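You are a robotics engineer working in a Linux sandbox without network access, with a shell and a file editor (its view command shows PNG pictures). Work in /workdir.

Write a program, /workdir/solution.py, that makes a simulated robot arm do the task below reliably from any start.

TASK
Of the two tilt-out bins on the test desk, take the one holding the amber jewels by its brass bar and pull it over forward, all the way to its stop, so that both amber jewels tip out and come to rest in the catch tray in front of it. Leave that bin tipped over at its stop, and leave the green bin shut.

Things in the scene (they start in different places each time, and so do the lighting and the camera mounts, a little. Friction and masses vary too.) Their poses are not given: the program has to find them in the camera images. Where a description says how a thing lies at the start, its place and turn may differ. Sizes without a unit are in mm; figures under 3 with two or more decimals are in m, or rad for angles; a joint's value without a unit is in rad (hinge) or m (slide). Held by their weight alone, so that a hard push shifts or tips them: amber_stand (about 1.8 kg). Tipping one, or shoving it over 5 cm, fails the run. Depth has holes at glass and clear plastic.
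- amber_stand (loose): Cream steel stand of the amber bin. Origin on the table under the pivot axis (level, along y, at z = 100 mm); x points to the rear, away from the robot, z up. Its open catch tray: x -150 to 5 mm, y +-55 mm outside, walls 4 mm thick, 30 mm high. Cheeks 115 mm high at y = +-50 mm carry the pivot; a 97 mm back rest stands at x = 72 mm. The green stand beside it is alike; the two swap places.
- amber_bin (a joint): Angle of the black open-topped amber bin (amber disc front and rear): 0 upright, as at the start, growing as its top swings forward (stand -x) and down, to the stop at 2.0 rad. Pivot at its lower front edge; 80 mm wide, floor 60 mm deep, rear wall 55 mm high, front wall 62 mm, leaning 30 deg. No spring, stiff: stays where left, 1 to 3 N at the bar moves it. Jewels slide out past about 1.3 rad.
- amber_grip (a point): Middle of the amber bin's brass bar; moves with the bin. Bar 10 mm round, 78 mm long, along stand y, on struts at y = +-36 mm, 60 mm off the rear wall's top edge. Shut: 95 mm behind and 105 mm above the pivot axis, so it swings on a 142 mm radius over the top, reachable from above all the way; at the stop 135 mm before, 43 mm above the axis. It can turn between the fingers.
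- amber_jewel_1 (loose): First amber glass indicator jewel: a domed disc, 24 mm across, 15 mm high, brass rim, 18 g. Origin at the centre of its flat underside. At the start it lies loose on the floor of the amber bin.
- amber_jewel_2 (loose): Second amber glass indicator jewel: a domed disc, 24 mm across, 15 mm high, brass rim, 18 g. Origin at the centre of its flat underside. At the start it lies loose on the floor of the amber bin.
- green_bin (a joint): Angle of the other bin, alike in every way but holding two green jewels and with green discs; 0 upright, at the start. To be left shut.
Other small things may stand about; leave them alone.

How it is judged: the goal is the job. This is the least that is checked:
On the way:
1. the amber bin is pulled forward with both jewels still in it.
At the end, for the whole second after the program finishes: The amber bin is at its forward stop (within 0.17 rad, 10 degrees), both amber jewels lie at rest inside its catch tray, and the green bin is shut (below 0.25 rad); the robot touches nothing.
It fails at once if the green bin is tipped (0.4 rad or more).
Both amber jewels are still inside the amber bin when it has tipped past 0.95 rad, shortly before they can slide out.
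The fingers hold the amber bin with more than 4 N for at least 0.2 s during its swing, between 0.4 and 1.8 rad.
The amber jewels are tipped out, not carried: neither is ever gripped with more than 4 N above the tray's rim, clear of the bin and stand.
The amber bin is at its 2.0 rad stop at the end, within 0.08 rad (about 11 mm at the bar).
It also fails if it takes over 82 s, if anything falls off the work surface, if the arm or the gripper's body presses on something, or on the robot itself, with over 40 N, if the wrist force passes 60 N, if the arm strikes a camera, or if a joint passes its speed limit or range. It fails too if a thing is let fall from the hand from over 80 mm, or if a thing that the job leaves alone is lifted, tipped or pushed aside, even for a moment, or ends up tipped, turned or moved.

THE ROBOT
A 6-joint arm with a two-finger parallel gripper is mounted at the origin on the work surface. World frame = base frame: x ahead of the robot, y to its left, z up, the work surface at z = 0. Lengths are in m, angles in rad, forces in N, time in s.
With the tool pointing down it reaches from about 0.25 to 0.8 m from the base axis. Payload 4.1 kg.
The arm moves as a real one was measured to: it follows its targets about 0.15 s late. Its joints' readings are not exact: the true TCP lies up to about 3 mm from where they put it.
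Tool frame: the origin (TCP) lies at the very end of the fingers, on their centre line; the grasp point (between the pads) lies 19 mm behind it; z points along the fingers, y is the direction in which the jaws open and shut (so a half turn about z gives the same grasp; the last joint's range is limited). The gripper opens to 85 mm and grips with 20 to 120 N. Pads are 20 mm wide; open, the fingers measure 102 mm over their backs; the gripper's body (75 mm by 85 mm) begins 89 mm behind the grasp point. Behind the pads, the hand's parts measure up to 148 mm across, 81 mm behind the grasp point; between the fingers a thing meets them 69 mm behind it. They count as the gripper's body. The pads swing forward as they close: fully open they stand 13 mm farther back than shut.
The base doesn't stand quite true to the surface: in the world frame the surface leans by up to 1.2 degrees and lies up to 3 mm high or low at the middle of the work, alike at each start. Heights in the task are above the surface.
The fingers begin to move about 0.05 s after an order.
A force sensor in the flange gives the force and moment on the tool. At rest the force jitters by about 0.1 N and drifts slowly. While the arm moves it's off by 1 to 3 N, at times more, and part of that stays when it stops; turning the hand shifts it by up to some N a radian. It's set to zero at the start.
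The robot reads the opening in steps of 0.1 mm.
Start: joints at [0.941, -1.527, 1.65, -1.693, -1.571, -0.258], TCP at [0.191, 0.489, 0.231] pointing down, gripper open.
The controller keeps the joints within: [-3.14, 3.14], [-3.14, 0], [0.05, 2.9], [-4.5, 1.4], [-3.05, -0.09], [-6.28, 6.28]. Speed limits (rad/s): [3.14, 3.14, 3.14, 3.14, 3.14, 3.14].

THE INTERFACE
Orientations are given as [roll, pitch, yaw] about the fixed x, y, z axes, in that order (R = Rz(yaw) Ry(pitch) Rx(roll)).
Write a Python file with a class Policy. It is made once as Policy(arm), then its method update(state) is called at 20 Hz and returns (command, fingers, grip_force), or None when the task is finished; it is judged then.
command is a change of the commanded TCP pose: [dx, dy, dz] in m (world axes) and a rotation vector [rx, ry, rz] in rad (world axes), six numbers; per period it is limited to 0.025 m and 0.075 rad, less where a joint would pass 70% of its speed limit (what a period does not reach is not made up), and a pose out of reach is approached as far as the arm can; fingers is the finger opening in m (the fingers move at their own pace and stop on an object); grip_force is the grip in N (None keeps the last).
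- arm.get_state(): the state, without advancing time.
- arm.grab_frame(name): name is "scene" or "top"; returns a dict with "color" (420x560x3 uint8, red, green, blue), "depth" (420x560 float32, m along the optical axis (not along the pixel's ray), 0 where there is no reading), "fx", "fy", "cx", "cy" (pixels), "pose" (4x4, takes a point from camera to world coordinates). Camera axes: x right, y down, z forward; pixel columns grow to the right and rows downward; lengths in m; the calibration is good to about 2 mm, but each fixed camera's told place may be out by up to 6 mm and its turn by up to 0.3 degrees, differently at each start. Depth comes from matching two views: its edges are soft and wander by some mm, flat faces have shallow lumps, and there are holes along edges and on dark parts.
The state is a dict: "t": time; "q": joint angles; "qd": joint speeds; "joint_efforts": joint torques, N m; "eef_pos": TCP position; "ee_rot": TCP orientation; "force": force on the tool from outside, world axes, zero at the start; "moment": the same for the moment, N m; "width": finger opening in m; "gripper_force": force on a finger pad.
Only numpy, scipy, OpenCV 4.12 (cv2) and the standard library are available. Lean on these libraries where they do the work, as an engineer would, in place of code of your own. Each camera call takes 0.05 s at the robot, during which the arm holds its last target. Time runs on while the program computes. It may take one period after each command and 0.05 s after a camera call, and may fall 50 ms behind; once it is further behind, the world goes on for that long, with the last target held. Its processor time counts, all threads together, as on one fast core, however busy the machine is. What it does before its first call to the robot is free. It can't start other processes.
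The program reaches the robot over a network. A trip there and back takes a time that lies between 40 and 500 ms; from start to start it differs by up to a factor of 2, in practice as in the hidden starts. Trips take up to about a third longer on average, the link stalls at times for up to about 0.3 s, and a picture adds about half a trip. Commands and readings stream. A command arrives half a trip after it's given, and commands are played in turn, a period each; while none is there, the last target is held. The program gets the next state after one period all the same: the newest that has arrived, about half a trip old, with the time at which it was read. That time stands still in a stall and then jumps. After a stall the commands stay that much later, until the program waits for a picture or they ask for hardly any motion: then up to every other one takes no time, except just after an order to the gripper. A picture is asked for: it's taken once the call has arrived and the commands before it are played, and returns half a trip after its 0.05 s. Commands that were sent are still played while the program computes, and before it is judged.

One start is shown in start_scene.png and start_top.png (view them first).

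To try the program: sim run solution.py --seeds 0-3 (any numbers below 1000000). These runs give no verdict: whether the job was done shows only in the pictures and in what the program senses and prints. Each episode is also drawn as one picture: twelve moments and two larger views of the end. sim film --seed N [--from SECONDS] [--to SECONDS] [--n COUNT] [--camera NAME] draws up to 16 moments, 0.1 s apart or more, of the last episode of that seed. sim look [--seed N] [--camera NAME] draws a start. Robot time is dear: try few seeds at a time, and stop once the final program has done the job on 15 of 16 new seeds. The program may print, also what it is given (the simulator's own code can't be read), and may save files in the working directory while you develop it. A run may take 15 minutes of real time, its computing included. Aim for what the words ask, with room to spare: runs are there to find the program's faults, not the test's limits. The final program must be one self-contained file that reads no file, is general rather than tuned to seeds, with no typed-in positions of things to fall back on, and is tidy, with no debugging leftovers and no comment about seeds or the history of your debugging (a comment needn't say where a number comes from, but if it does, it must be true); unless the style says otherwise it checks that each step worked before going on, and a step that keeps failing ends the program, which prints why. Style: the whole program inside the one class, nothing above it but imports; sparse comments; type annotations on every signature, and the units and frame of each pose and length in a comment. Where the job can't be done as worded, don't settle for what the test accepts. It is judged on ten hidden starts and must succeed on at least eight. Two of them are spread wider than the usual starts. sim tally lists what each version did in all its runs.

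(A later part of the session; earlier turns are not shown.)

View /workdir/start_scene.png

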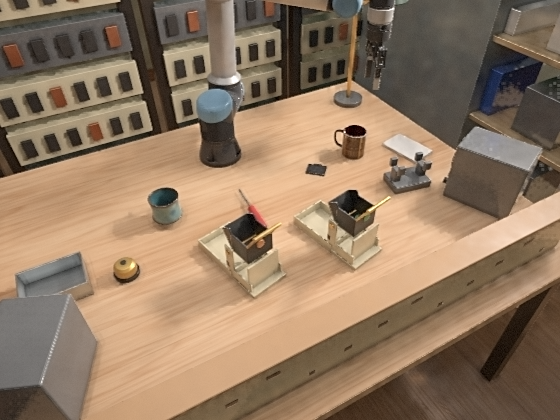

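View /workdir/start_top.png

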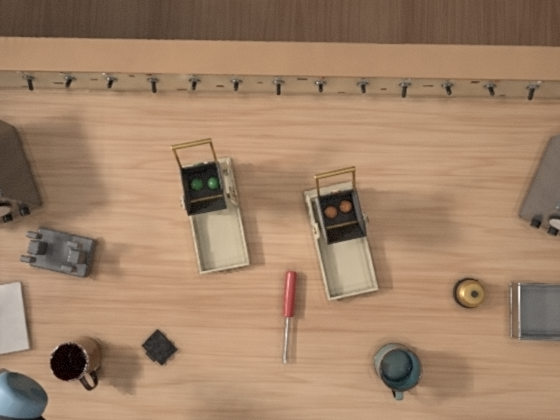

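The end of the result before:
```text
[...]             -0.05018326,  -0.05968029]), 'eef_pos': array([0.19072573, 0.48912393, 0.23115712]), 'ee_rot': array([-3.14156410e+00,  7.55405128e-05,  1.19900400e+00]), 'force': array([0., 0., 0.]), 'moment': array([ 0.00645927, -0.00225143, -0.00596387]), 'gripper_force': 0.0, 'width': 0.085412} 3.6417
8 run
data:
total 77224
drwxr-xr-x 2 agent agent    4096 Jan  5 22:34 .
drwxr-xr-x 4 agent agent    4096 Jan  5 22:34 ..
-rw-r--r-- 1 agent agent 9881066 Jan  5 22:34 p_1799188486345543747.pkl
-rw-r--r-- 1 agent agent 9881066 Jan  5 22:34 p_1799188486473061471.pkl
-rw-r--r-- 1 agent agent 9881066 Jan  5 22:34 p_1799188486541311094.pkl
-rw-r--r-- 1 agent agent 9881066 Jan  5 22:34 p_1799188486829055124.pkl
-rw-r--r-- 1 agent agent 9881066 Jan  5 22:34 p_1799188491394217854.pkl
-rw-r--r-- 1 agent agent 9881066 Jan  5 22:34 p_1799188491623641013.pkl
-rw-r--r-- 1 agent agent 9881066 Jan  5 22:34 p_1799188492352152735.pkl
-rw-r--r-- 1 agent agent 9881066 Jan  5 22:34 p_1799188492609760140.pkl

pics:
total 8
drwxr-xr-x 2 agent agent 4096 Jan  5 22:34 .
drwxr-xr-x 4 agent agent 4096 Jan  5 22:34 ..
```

```bash
cd /workdir; cat > v.py <<'E'
import pickle,glob,numpy as np,cv2
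np.set_printoptions(precision=4,suppress=True)
D=[pickle.load(open(f,'rb')) for f in sorted(glob.glob('data/p_*'))]
for d in D[:2]:
  for n in ('top','scene'):
    f=d[n][0];print(n,f['fx'],f['fy'],f['cx'],f['cy']);print(f['pose'])
    print(np.std((d[n][0]['depth']-d[n][1]['depth'])[(d[n][0]['depth']>0)&(d[n][1]['depth']>0)]),np.std(d[n][0]['color'].astype(float)-d[n][1]['color']))
im=[d['top'][0]['color'][...,::-1] for d in D]
cv2.imwrite('a.png',np.vstack([np.hstack(im[:3]),np.hstack(im[3:6]),np.hstack(im[6:]+[im[0]*0])]))
rows=[]
for n in('top','scene'):
  f=D[0][n][0];v,u=np.mgrid[:420,:560];z=f['depth']
  P=np.dstack([(u-f['cx'])/f['fx']*z,(v-f['cy'])/f['fy']*z,z])@f['pose'][:3,:3].T+f['pose'][:3,3]
  h=cv2.applyColorMap(np.clip((P[...,2]+.02)/.25*255,0,255).astype('u1'),cv2.COLORMAP_TURBO);h[z==0]=0
  c=lambda a:cv2.resize(a[110:330,140:420],None,fx=3,fy=3,interpolation=cv2.INTER_NEAREST)
  rows.append(np.hstack([c(f['color'][...,::-1]),c(h)]))
cv2.imwrite('b.png',np.vstack(rows))
E
python3 v.py
```

View /workdir/a.png

View /workdir/b.png

```text
top 573.262466586478 573.262466586478 278.1814879537006 212.75467060136555
[[ 0.0146 -0.9959  0.0892  0.4278]
 [-0.9998 -0.0156 -0.0104 -0.0142]
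 [ 0.0118 -0.089  -0.996   1.3039]
 [ 0.      0.      0.      1.    ]]
0.0060578533 2.6218954965505543
scene 435.5196885906596 435.5196885906596 282.7846834546388 211.3637296632099
[[ 0.4953  0.5891 -0.6385  1.2419]
 [ 0.8687 -0.3408  0.3594 -0.4269]
 [-0.0059 -0.7326 -0.6806  0.8878]
 [ 0.      0.      0.      1.    ]]
0.008326142 2.363006052687121
top 573.262466586478 573.262466586478 278.1814879537006 212.75467060136555
[[-0.0074 -0.9964  0.084   0.4338]
 [-0.9999  0.0084  0.0115 -0.0414]
 [-0.0121 -0.0839 -0.9964  1.2772]
 [ 0.      0.      0.      1.    ]]
0.0058473805 2.4039276082979035
scene 435.5196885906596 435.5196885906596 282.7846834546388 211.3637296632099
[[ 0.5003  0.5956 -0.6285  1.2227]
 [ 0.8657 -0.3323  0.3742 -0.4333]
 [ 0.014  -0.7313 -0.6819  0.902 ]
 [ 0.      0.      0.      1.    ]]
0.0085772 2.2945624109049207
```

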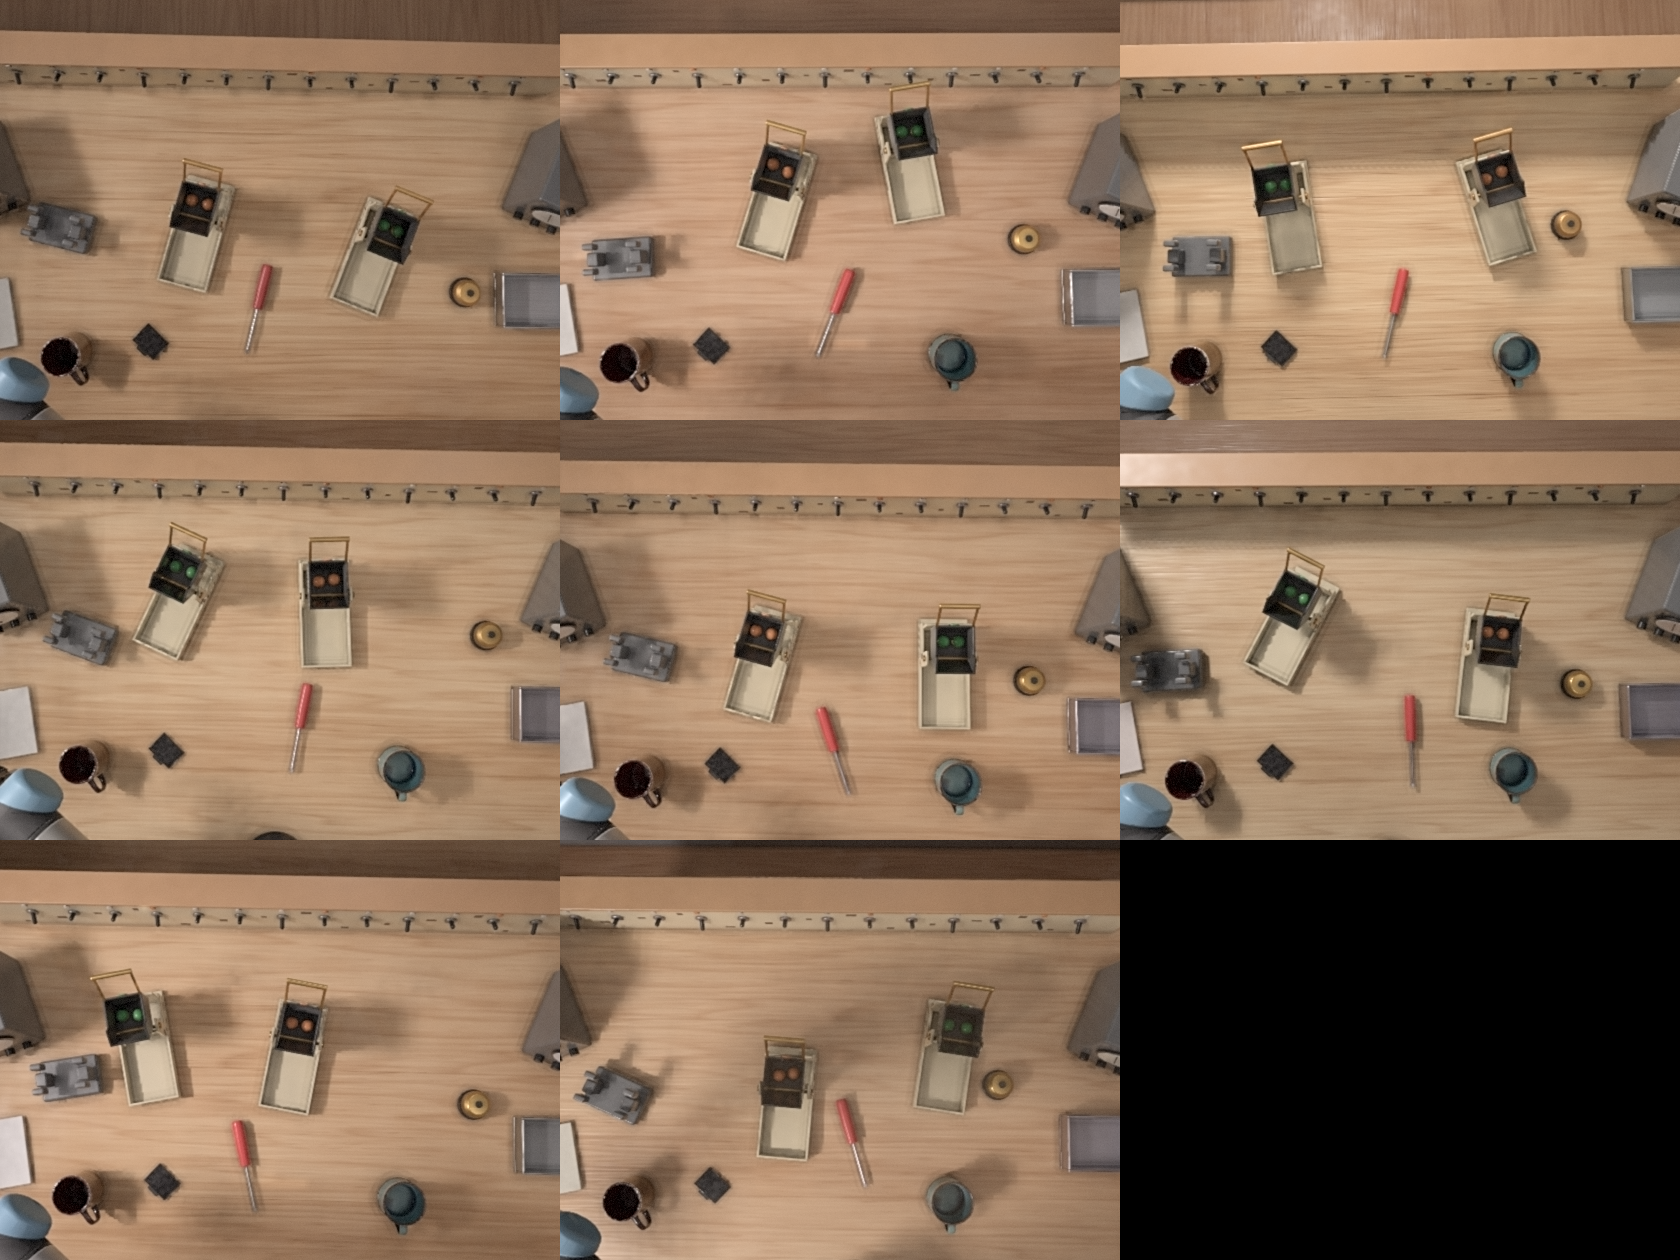

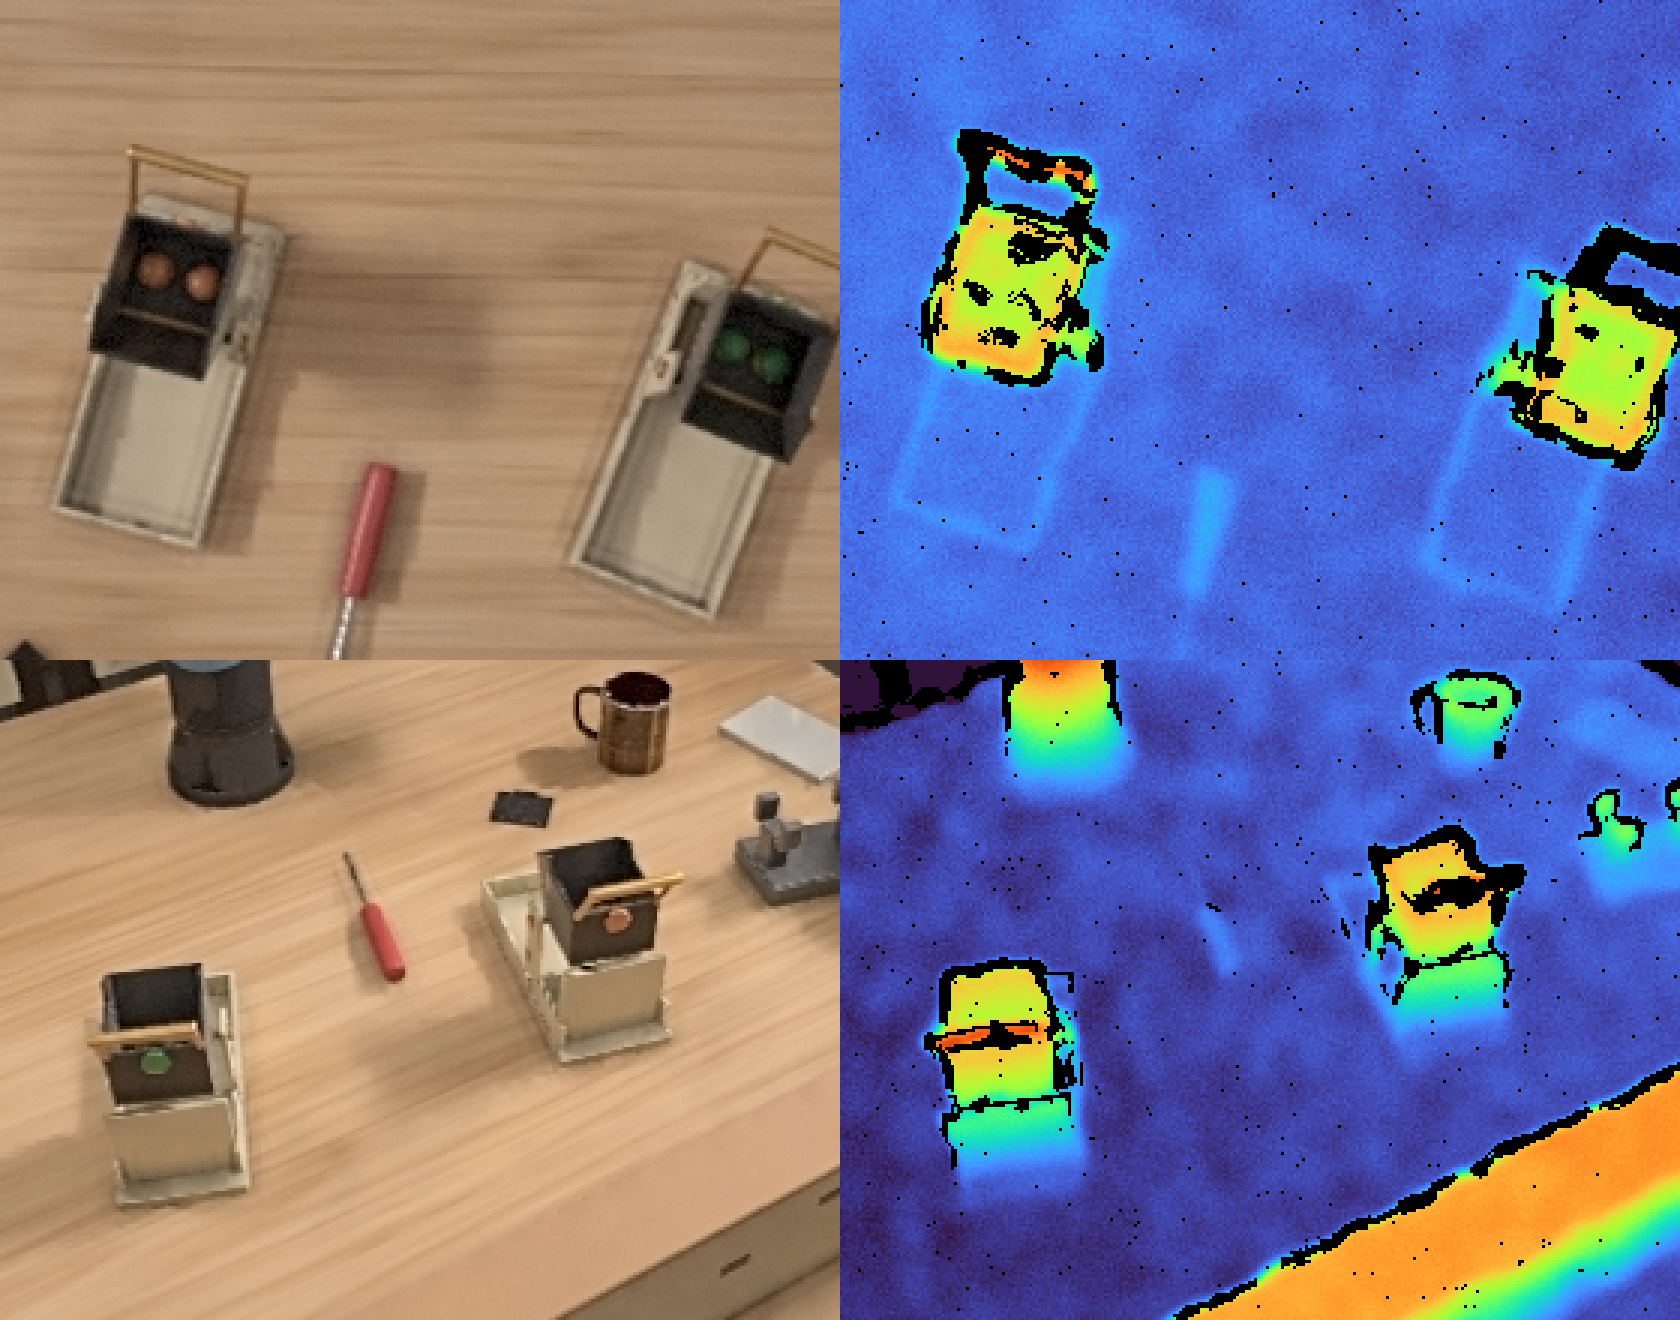

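```bash
cd /workdir; cat > v.py <<'E'
import pickle,glob,numpy as np,cv2
np.set_printoptions(precision=4,suppress=True)
D=[pickle.load(open(f,'rb')) for f in sorted(glob.glob('data/p_*'))]
T=[];S=[]
for d in D:
  for n in('scene','top'):
    f=d[n][0];v,u=np.mgrid[:420,:560];z=f['depth']
    P=np.dstack([(u-f['cx'])/f['fx']*z,(v-f['cy'])/f['fy']*z,z])@f['pose'][:3,:3].T+f['pose'][:3,3]
    Q=P[(z>0)&(abs(P[...,2])<.03)&(P[...,0]>.2)&(P[...,0]<.8)&(abs(P[...,1])<.45)]
    A=np.c_[Q[:,0]-.55,Q[:,1],np.ones(len(Q))];k=np.ones(len(Q),bool)
    for t in(.01,.006,.005,.005):
      c=np.linalg.lstsq(A[k],Q[k,2],rcond=None)[0];k=abs(A@c-Q[:,2])<t
    print(n,c,end=' ')
  print()
  h=P[...,2]-(P[...,0]-.55)*c[0]-P[...,1]*c[1]-c[2]
  m=cv2.morphologyEx(((z>0)&(h>.085)&(h<.18)).astype('u1'),cv2.MORPH_CLOSE,np.ones((5,5)))
  n,l,st,ce=cv2.connectedComponentsWithStats(m)
  for i in range(1,n):
    if st[i,4]>300:
      p=P[(l==i)&(z>0)].mean(0);print('   ',st[i],p)
      if 1300<st[i,4]<3200 and abs(p[1])<.4:
        for nm,L in(('top',T),('scene',S)):
          g=d[nm][0];q=g['pose'][:3,:3].T@(p+[-.03,0,-.02]-g['pose'][:3,3]);uv=(q[0]/q[2]*g['fx']+g['cx'],q[1]/q[2]*g['fy']+g['cy'])
          L.append(cv2.resize(cv2.getRectSubPix(g['color'][...,::-1].copy(),(140,150),tuple(np.round(uv)+.5)),None,fx=3,fy=3,interpolation=cv2.INTER_CUBIC))
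I=[2,4,10,15]
cv2.imwrite('a.png',np.vstack([np.hstack([T[i] for i in I]),np.hstack([S[i] for i in I])]))
E
python3 v.py
```

View /workdir/a.png

```text
scene [-0.0057  0.02   -0.0023] top [-0.0002  0.0144  0.0109] 
    [    0    33   560    54 21059] [ 0.8474 -0.0257  0.1588]
    [ 517  120   43  106 2125] [ 0.6168 -0.5713  0.1344]
    [  0 153  14  49 441] [0.5932 0.5389 0.1249]
    [ 170  178   53   58 2087] [0.5395 0.1459 0.1266]
    [ 360  206   59   55 1869] [ 0.495  -0.2639  0.1215]
scene [-0.0048  0.0181  0.0075] top [-0.004   0.0154  0.0076] 
    [    0    33   560    58 21821] [ 0.846  -0.0377  0.1552]
    [ 324  108   54   50 1865] [ 0.694  -0.1802  0.1179]
    [ 526  115   34  102 1752] [ 0.606  -0.5659  0.1316]
    [ 191  134   57   65 2116] [0.6155 0.0933 0.1234]
scene [-0.0008  0.0174  0.0016] top [-0.0061  0.0195 -0.0009] 
    [    0    37   560    53 20801] [ 0.8392 -0.0178  0.1468]
    [ 519  111   41  104 1763] [ 0.6072 -0.5632  0.1209]
    [ 349  150   57   55 1975] [ 0.5957 -0.2205  0.1108]
    [  0 158  18  63 661] [0.5779 0.5493 0.1297]
    [ 132  163   57   52 2081] [0.5813 0.2399 0.1177]
scene [-0.0004  0.0147 -0.0001] top [-0.0029  0.0114  0.0166] 
    [    0    23   560    55 20989] [0.8412 0.0001 0.1635]
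    [   0  105   31   97 1722] [0.608  0.5435 0.1536]
    [ 151  127   59   55 2065] [0.6279 0.2033 0.1321]
    [ 302  140   52   50 2000] [ 0.6119 -0.1018  0.1269]
    [537 144  23  67 929] [ 0.5857 -0.5545  0.135 ]
scene [-0.0054  0.0162  0.0086] top [-0.0068  0.0141 -0.0035] 
    [    0    42   560    49 20871] [ 0.8392 -0.0053  0.1443]
    [   0  123   30   95 1453] [0.6045 0.5536 0.1333]
    [ 530  136   30   88 1236] [ 0.59   -0.565   0.1155]
    [ 174  182   54   63 1989] [0.5209 0.1506 0.1124]
    [ 363  203   55   52 1952] [ 0.5047 -0.2462  0.1074]
scene [-0.0101  0.0127  0.004 ] top [-0.0047  0.0146 -0.0021] 
    [    0    31   560    50 21069] [ 0.8421 -0.0327  0.1461]
    [ 519  112   41  103 1915] [ 0.6035 -0.5709  0.1205]
    [ 144  148   60   58 2159] [0.5936 0.1896 0.1162]
    [  0 172  15  35 313] [0.5742 0.5371 0.1142]
    [ 345  193   57   53 2050] [ 0.5038 -0.2296  0.1086]
scene [-0.0075  0.0163  0.007 ] top [-0.001   0.0133  0.0032] 
    [    0    32   560    56 21431] [ 0.84   -0.0024  0.1527]
    [   0  116   31   95 1555] [0.5981 0.5473 0.1382]
    [ 102  149   58   57 2055] [0.5892 0.3047 0.1229]
    [538 154  22  65 742] [ 0.585  -0.5593  0.1127]
    [ 271  161   53   54 1789] [ 0.5759 -0.0432  0.1154]
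scene [-0.0014  0.0143  0.0041] top [-0.0022  0.0103  0.0045] 
    [    0    35   560    52 21571] [ 0.8416 -0.0268  0.1543]
    [ 522  122   38  104 1892] [ 0.6057 -0.5724  0.1296]
    [ 369  162   55   53 2085] [ 0.5835 -0.277   0.1144]
    [  0 166  15  46 442] [0.5719 0.5358 0.1157]
    [ 199  207   52   62 2174] [0.4752 0.08   0.118 ]
```

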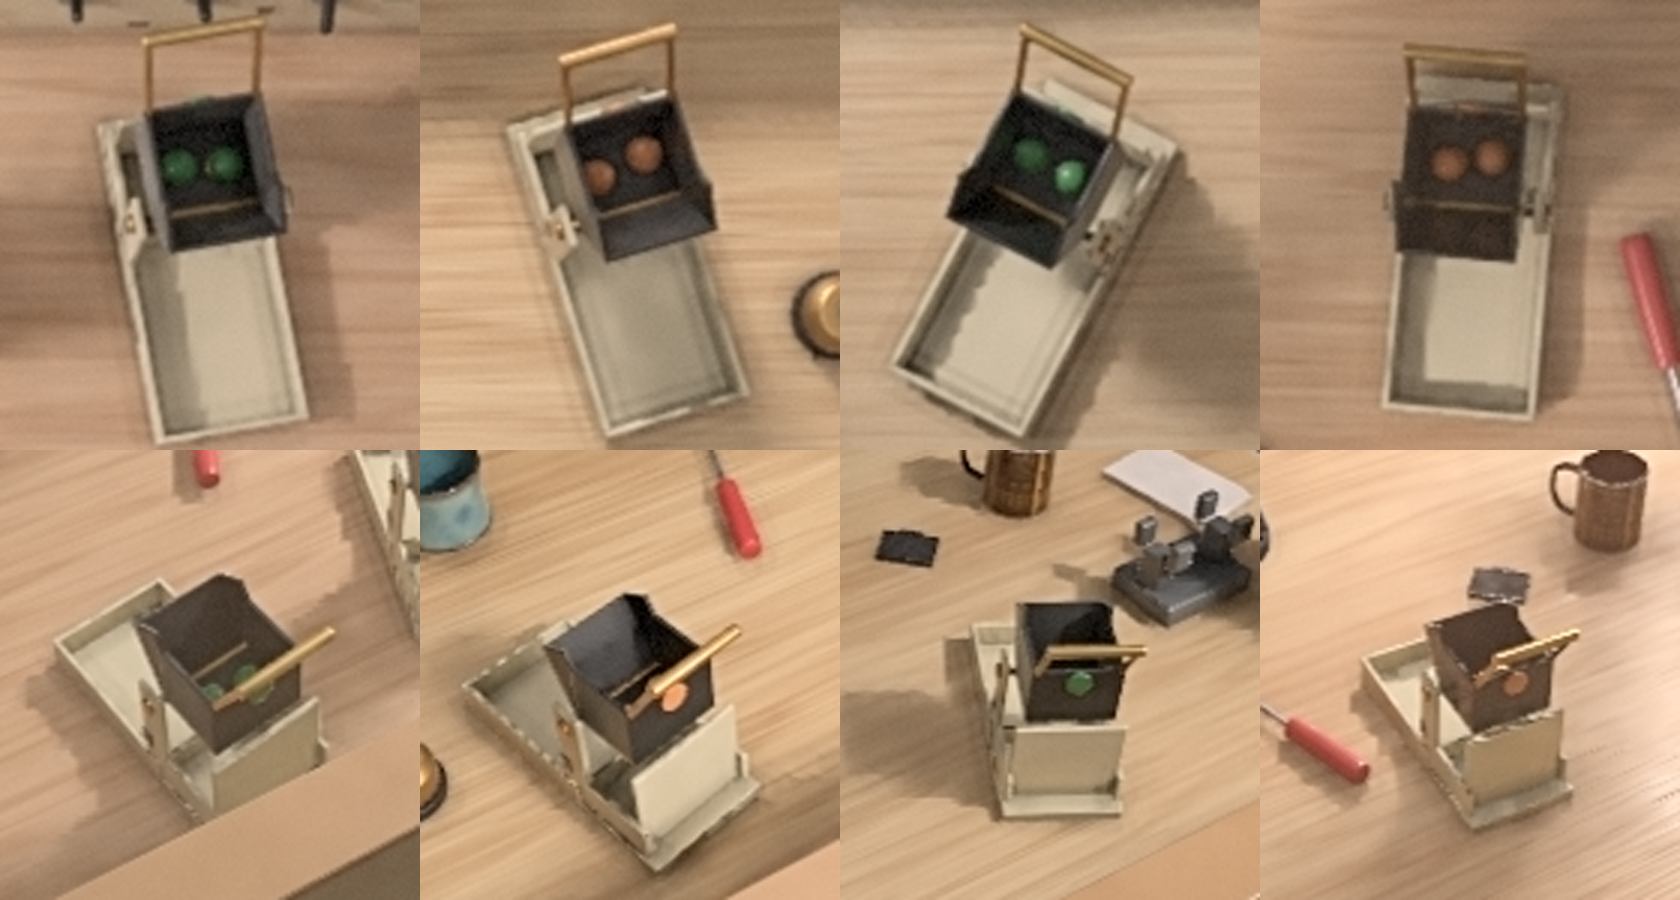

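```bash
cd /workdir; cat > solution.py <<'E'
from typing import Any, Generator, Iterator, Optional

import cv2
import numpy as np
from scipy.ndimage import map_coordinates
from scipy.optimize import least_squares, minimize
from scipy.spatial.transform import Rotation


class Policy:
    """Tips the amber bin over by its bar.

    Units are m, rad, s and N throughout. Poses are 4x4 matrices into the world frame.
    Stand frame: origin on the table under the pivot, x to the rear, y along the pivot, z up.
    """

    PERIOD = 0.05  # s
    PIVOT = np.array([0.0, 0.0, 0.100])  # m, stand frame
    BAR = np.array([0.095, 0.0, 0.105])  # m from the pivot, stand axes, bin shut
    SWING_RADIUS = float(np.linalg.norm(BAR))  # m
    BAR_RADIUS = 0.005  # m
    STOP = 2.0  # rad, bin angle
    TABLE_OFFSET = 0.003  # m, greatest world z of the middle of the table
    PAD_DEPTH = 0.019  # m from the TCP back to the grasp point, along tool z
    OPEN = 0.085  # m between the pads
    AJAR = 0.034  # m between the pads
    GRIP = 20.0  # N
    CLEARANCE = 0.08  # m above the bar, world z
    ATTEMPTS = 3

    class Failure(Exception):
        """A step did not work."""

    def __init__(self, arm: Any) -> None:
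        self.arm = arm
        self.state = arm.get_state()
        self.position = np.array(self.state["eef_pos"])  # m, commanded TCP, world frame
        self.rotation = Rotation.from_euler("xyz", self.state["ee_rot"])  # commanded, tool to world
        self.fingers = self.OPEN  # m, commanded opening
        self.stand = np.eye(4)  # m, amber stand to world
        self.hand = self.rotation  # tool to world while working the bar
        self.angle = 0.0  # rad, estimated bin angle
        self.steps = self.run()

    def update(self, state: dict) -> Optional[tuple[np.ndarray, float, float]]:
        self.state = state
        command = next(self.steps, None)
        return None if command is None else (command, self.fingers, self.GRIP)

    # The job. Each step is a generator that yields one command a period.

    def run(self) -> Iterator[np.ndarray]:
        try:
            self.locate_stand()
            yield from self.feel_for_bar()
            yield from self.grasp_bar()
            yield from self.swing()
            yield from self.release()
            self.inspect()
        except self.Failure as failure:
            print(f"Giving up: {failure}")

    def feel_for_bar(self) -> Iterator[np.ndarray]:
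        """Closes off centre, so that the rear pad meets the bar the way that the bin yields."""
        lead = 0.018  # m from the bar to the hand, along stand -x
        rearward = self.stand[:3, 0]
        target = self.tcp_at(0.0) - lead * rearward  # m, world frame
        above = target + [0.0, 0.0, self.CLEARANCE]
        self.fingers = self.OPEN
        yield from self.move(np.append(self.position[:2], above[2]), self.rotation, 0.2)
        yield from self.move(above, self.hand, 0.3)
        yield from self.settle()
        yield from self.move(target, self.hand, 0.06)
        yield from self.settle()
        rest = yield from self.mean_force()
        touches = []  # m, openings read since the pad met the bar
        while len(touches) < 4:
            if self.state["width"] < 0.008:
                raise self.Failure("the fingers did not meet the bar")
            self.fingers = max(self.fingers - 0.015 * self.PERIOD, 0.0)
            yield np.zeros(6)
            pushing = (self.state["force"] - rest) @ rearward > 0.6
            touches = touches + [self.state["width"]] if pushing else []
        yield from self.wait(0.8)
        offset = touches[0] / 2 - self.BAR_RADIUS - lead  # m, stand x
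        self.stand[:3, 3] += offset * rearward
        nudge = (touches[0] - self.state["width"]) / 2  # m, stand -x
        self.angle = np.arccos((self.BAR[0] - nudge) / self.SWING_RADIUS) - np.arctan2(self.BAR[2], self.BAR[0])
        print("offset", offset, "nudge", nudge, self.state["t"])

    def grasp_bar(self) -> Iterator[np.ndarray]:
        self.fingers = max(self.fingers, self.AJAR)
        yield from self.move(self.tcp_at(self.angle), self.hand, 0.05)
        yield from self.settle()
        self.rest = yield from self.mean_force()
        while self.fingers > 0.0:
            self.fingers = max(self.fingers - 0.03 * self.PERIOD, 0.0)
            yield np.zeros(6)
        yield from self.wait(1.0)
        if not self.holding():
            raise self.Failure("the bar is not between the fingers")

    def swing(self) -> Iterator[np.ndarray]:
        give = np.zeros(3)  # m, world frame
        rate = 0.0
        while self.angle < self.STOP + 0.12:
            wanted = np.interp(self.angle, [0.9, 1.1, 1.8, 1.92], [0.16, 0.1, 0.1, 0.025])
            rate = min(wanted, rate + 0.2 * self.PERIOD)
            self.angle += rate * self.PERIOD
            outward = self.stand[:3, :3] @ self.tipped(self.BAR, self.angle) / self.SWING_RADIUS
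            onward = np.cross(outward, self.stand[:3, 1])
            force = self.state["force"] - self.rest
            drag = -force @ onward
            strain = force + drag * onward
            size = np.linalg.norm(strain)
            if size > 3.0:
                give += strain / size * min((size - 3.0) * 0.0002, 0.003) * self.PERIOD
            if drag > 12 or size > 35:
                break
            yield self.step_to(self.tcp_at(self.angle) + give, self.hand)
        print("end", self.angle, give, drag, self.state["t"])
        yield from self.wait(1.0)

    def release(self) -> Iterator[np.ndarray]:
        self.fingers = self.AJAR
        yield from self.wait(1.0)
        yield from self.move(self.position + [0.0, 0.0, 0.15], self.rotation, 0.1)
        yield from self.move(np.array([0.19, 0.49, 0.3]), self.rotation, 0.3)
        yield from self.settle()

    def inspect(self) -> None:
        pass

    # Motion

    def holding(self) -> bool:
        return 0.005 < self.state["width"] < 0.016 and self.state["gripper_force"] > 4.0

    def tcp_at(self, angle: float) -> np.ndarray:
        """TCP position (m, world frame) that holds the bar at this bin angle."""
        bar = self.transform(self.stand, self.PIVOT + self.tipped(self.BAR, angle))
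        return bar + self.hand.apply([0.0, 0.0, self.PAD_DEPTH])

    def step_to(self, position: np.ndarray, rotation: Rotation) -> np.ndarray:
        """Command that takes the TCP to a nearby pose (m, world frame)."""
        command = np.append(position - self.position, (rotation * self.rotation.inv()).as_rotvec())
        self.position, self.rotation = position, rotation
        return command

    def move(self, position: np.ndarray, rotation: Rotation, speed: float) -> Iterator[np.ndarray]:
        """Straight, eased move to a TCP pose (m, world frame) with a peak speed in m/s."""
        start, facing = self.position, self.rotation
        turn = (rotation * facing.inv()).as_rotvec()
        duration = np.pi / 2 * max(np.linalg.norm(position - start) / speed, np.linalg.norm(turn) / 0.8, 0.2)
        for phase in np.linspace(0.0, np.pi, int(duration / self.PERIOD) + 2)[1:]:
            share = (1 - np.cos(phase)) / 2
            yield self.step_to(start + share * (position - start), Rotation.from_rotvec(share * turn) * facing)

    def settle(self) -> Iterator[np.ndarray]:
        for _ in range(round(3.0 / self.PERIOD)):
            yield np.zeros(6)
            miss = np.linalg.norm(self.state["eef_pos"] - self.position)  # m
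            if miss < 0.002 and np.abs(self.state["qd"]).max() < 0.005:
                return
        raise self.Failure(f"the arm stopped {miss * 1000:.0f} mm from its target")

    def wait(self, duration: float) -> Iterator[np.ndarray]:
        for _ in range(round(duration / self.PERIOD)):
            yield np.zeros(6)

    def mean_force(self) -> Generator[np.ndarray, None, np.ndarray]:
        """Holds still and returns the mean force on the tool (N, world axes)."""
        readings = []
        for command in self.wait(0.4):
            yield command
            readings.append(self.state["force"])
        return np.mean(readings, axis=0)

    # Vision

    def locate_stand(self) -> None:
        frame = self.arm.grab_frame("top")
        cloud = self.point_cloud(frame)
        table = self.fit_table(cloud)
        centres = self.find_bins(cloud, table)
        # The table's height is known more closely than the camera measures it.
        table[2, 3] = np.clip(table[2, 3], -self.TABLE_OFFSET, self.TABLE_OFFSET)
        stands = [self.fit_stand(frame, table, centre) for centre in centres]
        self.found = [(pose, fit, *self.jewel_shares(frame, pose)) for pose, fit in stands]
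        amber = [(fit, pose) for pose, fit, a, g in self.found if fit > 0.4 and a > 0.04 and g < a / 3]
        if not amber:
            raise self.Failure("no bin with amber jewels is in view")
        self.stand = max(amber, key=lambda entry: entry[0])[1]
        # Fingers down, jaws along stand x.
        self.hand = Rotation.from_matrix(self.stand[:3, :3]) * Rotation.from_euler("xyz", [np.pi, 0.0, np.pi / 2])

    def fit_table(self, cloud: np.ndarray) -> np.ndarray:
        """Pose (m, world frame) of the middle of the visible table, z along its normal."""
        points = cloud[::5, ::5].reshape(-1, 3)
        points = points[np.abs(points[:, 2]) < 0.04]
        middle = points[:, :2].mean(axis=0)
        design = np.column_stack([points[:, :2] - middle, np.ones(len(points))])
        slope_x, slope_y, height = least_squares(
            lambda plane: design @ plane - points[:, 2], np.zeros(3), loss="cauchy", f_scale=0.003).x
        table = np.eye(4)
        table[:3, :3] = Rotation.from_rotvec([slope_y, -slope_x, 0.0]).as_matrix()
        table[:3, 3] = [*middle, height]
        return table

    def find_bins(self, cloud: np.ndarray, table: np.ndarray) -> list[np.ndarray]:
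        """Centres (x, y in m, table frame) of things about as high and as wide as a bin."""
        points = self.transform(np.linalg.inv(table), cloud)
        raised = (points[..., 2] > 0.085) & (points[..., 2] < 0.175)
        mask = cv2.morphologyEx(raised.astype(np.uint8), cv2.MORPH_CLOSE, np.ones((7, 7), np.uint8))
        mask = cv2.morphologyEx(mask, cv2.MORPH_OPEN, np.ones((11, 11), np.uint8))
        count, labels = cv2.connectedComponents(mask)
        centres = []
        for label in range(1, count):
            blob = points[(labels == label) & raised][:, :2].astype(np.float32)
            centre, sides, _ = cv2.minAreaRect(blob)
            if min(sides) > 0.05 and max(sides) < 0.18:
                centres.append(np.array(centre))
        return centres

    def outline(self) -> tuple[np.ndarray, np.ndarray]:
        """Points (m, stand frame) and directions of the edges seen from above with the bin shut."""
        crosswise = [(-0.150, 0.030, 0.052), (-0.146, 0.030, 0.048),  # tray front: x, z, half length
                     (-0.032, 0.154, 0.038), (0.061, 0.155, 0.038),  # bin lips
                     (0.090, 0.205, 0.034), (0.100, 0.205, 0.038)]  # bar
        lengthwise = [(-0.148, -0.050, 0.055, 0.030), (-0.144, -0.050, 0.051, 0.030),  # tray: x, x, y, z
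                      (-0.030, 0.060, 0.041, 0.155)]  # bin sides
        edges = [[(x, -half, z), (x, half, z)] for x, z, half in crosswise]
        for side in (-1, 1):
            edges += [[(front, side * y, z), (rear, side * y, z)] for front, rear, y, z in lengthwise]
            edges += [[(0.065, side * y, 0.162), (0.090, side * y, 0.198)] for y in (0.033, 0.039)]  # struts
        starts, ends = np.array(edges).transpose(1, 0, 2)
        points = np.linspace(starts, ends, 10)
        return points.reshape(-1, 3), np.broadcast_to(ends - starts, points.shape).reshape(-1, 3)

    def fit_stand(self, frame: dict, table: np.ndarray, centre: np.ndarray) -> tuple[np.ndarray, float]:
        """Stand pose (m, world frame) near a bin's centre (m, table frame), and its fit from 0 to 1."""
        points, directions = self.outline()

        def pose(x: float, y: float, yaw: float) -> np.ndarray:
            placed = np.eye(4)
            placed[:3, :3] = Rotation.from_euler("z", yaw).as_matrix()
            placed[:2, 3] = centre + [x, y] - 0.015 * placed[:2, 0]
            return table @ placed

        def fit(gradient: np.ndarray, stand: np.ndarray, shifts: np.ndarray) -> np.ndarray:
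            return self.edge_fit(frame, gradient, self.transform(stand, points), directions @ stand[:3, :3].T, shifts)

        coarse, fine = self.gradient(frame, 1.0), self.gradient(frame, 0.6)
        span = np.arange(-0.027, 0.028, 0.003)  # m, table frame
        shifts = np.array([(x, y, 0.0) for x in span for y in span])
        yaws = np.arange(-1.0, 1.01, 0.04)
        fits = np.array([fit(coarse, pose(0.0, 0.0, yaw), shifts @ table[:3, :3].T) for yaw in yaws])
        results = []
        for row in np.argsort(fits.max(axis=1))[-3:]:
            guess = np.append(shifts[fits[row].argmax(), :2], yaws[row])
            simplex = np.vstack([guess, guess + np.diag([0.002, 0.002, 0.02])])
            results.append(minimize(lambda p: -fit(fine, pose(*p), np.zeros((1, 3)))[0], guess, method="Nelder-Mead",
                                    options={"initial_simplex": simplex, "xatol": 3e-4, "fatol": 1e-3}))
        best = min(results, key=lambda result: result.fun)
        return pose(*best.x), -best.fun

    def edge_fit(self, frame: dict, gradient: np.ndarray, points: np.ndarray, directions: np.ndarray,
                 shifts: np.ndarray) -> np.ndarray:
        """Mean contrast (0 to 1) across edges, for each shift of their points (all m, world frame)."""
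        along = self.project(frame, points + 0.01 * directions) - self.project(frame, points)
        along = (along / np.linalg.norm(along, axis=1, keepdims=True)).astype(np.float32)
        slopes = self.sample(frame, gradient, points + shifts[:, None])
        across = slopes[..., :3] * along[:, 1:] - slopes[..., 3:] * along[:, :1]
        contrast = np.linalg.norm(across, axis=-1)
        return (contrast / (contrast + 10.0)).mean(axis=1)

    def jewel_shares(self, frame: dict, stand: np.ndarray) -> tuple[float, float]:
        """Shares of a shut bin's floor that look amber and green; stand pose in m, world frame."""
        floor = np.mgrid[0.008:0.056:0.002, -0.036:0.037:0.002, 0.112:0.113][..., 0].T  # m, stand frame
        patch = self.sample(frame, frame["color"], self.transform(stand, floor))
        _, redness, _ = cv2.split(cv2.cvtColor(patch, cv2.COLOR_RGB2Lab).astype(np.float32))
        redness -= np.median(redness)
        return float(np.mean(redness > 8)), float(np.mean(redness < -8))

    @staticmethod
    def gradient(frame: dict, blur: float) -> np.ndarray:
        """Lab slopes per pixel along columns, then rows; colour counts for more than shading."""
        lab = cv2.cvtColor(frame["color"], cv2.COLOR_RGB2Lab) * np.float32([1, 3, 3])
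        lab = cv2.GaussianBlur(lab, (0, 0), blur)
        return np.dstack([cv2.Sobel(lab, -1, 1, 0, scale=1 / 8), cv2.Sobel(lab, -1, 0, 1, scale=1 / 8)])

    # Geometry

    def point_cloud(self, frame: dict) -> np.ndarray:
        """Point (m, world frame) at each pixel, NaN where there is no depth."""
        depth = np.where(frame["depth"] > 0, frame["depth"], np.nan)
        rows, columns = np.indices(depth.shape)
        x, y = (columns - frame["cx"]) / frame["fx"], (rows - frame["cy"]) / frame["fy"]
        return self.transform(frame["pose"], np.dstack([x * depth, y * depth, depth]))

    def project(self, frame: dict, points: np.ndarray) -> np.ndarray:
        """Pixels (column, row) of points (m, world frame)."""
        seen = self.transform(np.linalg.inv(frame["pose"]), points)
        return seen[..., :2] / seen[..., 2:] * [frame["fx"], frame["fy"]] + [frame["cx"], frame["cy"]]

    def sample(self, frame: dict, image: np.ndarray, grid: np.ndarray) -> np.ndarray:
        """Image values at a 2-D grid of points (m, world frame)."""
        return cv2.remap(image, self.project(frame, grid).astype(np.float32), None, cv2.INTER_LINEAR)

    @staticmethod
    def tipped(points: np.ndarray, angle: float) -> np.ndarray:
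        """Points of the shut bin (m from the pivot, stand axes) once it is tipped by this angle."""
        return Rotation.from_euler("y", -angle).apply(points)

    @staticmethod
    def transform(pose: np.ndarray, points: np.ndarray) -> np.ndarray:
        """Points (m) taken from a pose's own frame to its parent frame."""
        return points @ pose[:3, :3].T + pose[:3, 3]
E
cat > tv.py <<'E'
import pickle,glob,numpy as np,cv2,time,sys
from solution import Policy
np.set_printoptions(precision=4,suppress=True)
class A:
    def __init__(s,d): s.d=d;s.i=0
    def get_state(s): return s.d['st']
    def grab_frame(s,n): return s.d[n][s.i]
T=[]
for f in sorted(glob.glob('data/p_*')):
    d=pickle.load(open(f,'rb'));a=A(d)
    for a.i in (0,1):
        p=Policy(a);t=time.process_time();p.locate_stand();print('t',round(time.process_time()-t,2),p.stand[:3,3])
        for pose,fit,am,g in p.found:
            print('   ',pose[:3,3],round(np.degrees(np.arctan2(pose[1,0],pose[0,0])),1),'%.2f %.2f %.2f'%(fit,am,g))
            if a.i==0 and abs(pose[1,3])<.45:
                fr=d['top'][0];uv=p.project(fr,p.transform(pose,p.outline()[0]));o=np.round((uv.max(0)+uv.min(0))/2-[55,75]).astype(int)
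                im=cv2.resize(fr['color'][o[1]:o[1]+150,o[0]:o[0]+110,::-1],None,fx=3,fy=3,interpolation=cv2.INTER_CUBIC)
                for q in (uv-o)*3+1: cv2.circle(im,tuple(int(round(x)) for x in q),1,(255,0,0),-1)
                T.append(im)
T+=[T[0]*0]*(18-len(T))
cv2.imwrite('a.png',np.vstack([np.hstack(T[i:i+6]) for i in(0,6,12)]))
E
OMP_NUM_THREADS=1 python3 tv.py
```

View /workdir/a.png

```text
t 0.59 [0.5226 0.146  0.0057]
    [0.5226 0.146  0.0057] -13.4 0.63 0.13 0.00
    [ 0.4761 -0.251  -0.0001] -20.5 0.61 0.00 0.18
t 0.47 [0.5226 0.146  0.0057]
    [0.5226 0.146  0.0057] -13.4 0.63 0.12 0.00
    [ 0.4761 -0.251  -0.0001] -20.5 0.61 0.00 0.18
t 0.51 [0.5946 0.0982 0.0045]
    [ 0.6713 -0.1801 -0.0001] 10.0 0.62 0.00 0.21
    [0.5946 0.0982 0.0045] -16.2 0.63 0.13 0.00
t 0.51 [0.5946 0.0982 0.0045]
    [ 0.6713 -0.1801  0.    ] 10.1 0.62 0.00 0.21
    [0.5946 0.0982 0.0045] -16.2 0.63 0.16 0.00
t 0.51 [ 0.5743 -0.2222 -0.0053]
    [ 0.5743 -0.2222 -0.0053] 15.3 0.60 0.11 0.00
    [0.5606 0.2364 0.0039] 8.6 0.60 0.00 0.21
t 0.52 [ 0.5743 -0.2222 -0.0055]
    [ 0.5743 -0.2222 -0.0055] 15.3 0.60 0.11 0.00
    [0.5605 0.2364 0.0037] 8.6 0.60 0.00 0.21
t 0.47 [ 0.5938 -0.1015  0.0016]
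    [0.6089 0.2137 0.0051] -22.6 0.64 0.00 0.21
    [ 0.5938 -0.1015  0.0016] 3.3 0.66 0.14 0.00
t 0.46 [ 0.5939 -0.1015  0.0016]
    [0.609  0.2137 0.0051] -22.6 0.64 0.00 0.21
    [ 0.5939 -0.1015  0.0016] 3.3 0.66 0.14 0.00
t 0.68 [ 0.5003  0.1555 -0.0007]
    [ 0.5635 -0.5544 -0.0112] 5.3 0.17 0.00 0.00
    [ 0.5003  0.1555 -0.0007] -14.2 0.64 0.16 0.00
    [ 0.4834 -0.2422 -0.0063] 0.4 0.64 0.00 0.22
t 0.7 [ 0.5005  0.1555 -0.0008]
    [ 0.5631 -0.5548 -0.0111] 6.5 0.18 0.00 0.00
    [ 0.5005  0.1555 -0.0008] -14.1 0.64 0.16 0.00
    [ 0.4834 -0.2423 -0.0063] 0.5 0.64 0.00 0.22
t 0.53 [ 0.4825 -0.2226 -0.0051]
    [0.5731 0.1972 0.0008] -27.1 0.68 0.00 0.20
    [ 0.4825 -0.2226 -0.0051] -7.0 0.65 0.15 0.00
t 0.52 [ 0.4823 -0.2225 -0.0051]
    [0.5731 0.1972 0.001 ] -27.1 0.68 0.00 0.20
    [ 0.4823 -0.2225 -0.0051] -7.0 0.65 0.16 0.00
t 0.47 [ 0.5571 -0.0399  0.0028]
    [0.5667 0.2981 0.0074] 13.3 0.63 0.00 0.22
    [ 0.5571 -0.0399  0.0028] -8.7 0.65 0.15 0.00
t 0.46 [ 0.5571 -0.0398  0.0028]
    [0.5668 0.2981 0.0076] 13.3 0.63 0.00 0.20
    [ 0.5571 -0.0398  0.0028] -8.7 0.65 0.16 0.00
t 0.47 [0.4563 0.0795 0.0042]
    [ 0.5632 -0.2723  0.0002] -7.6 0.54 0.00 0.13
    [0.4563 0.0795 0.0042] -3.3 0.60 0.06 0.00
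t 0.47 [0.4563 0.0795 0.0042]
    [ 0.5653 -0.2729  0.0002] -7.7 0.54 0.00 0.13
    [0.4563 0.0795 0.0042] -3.3 0.60 0.06 0.00
```

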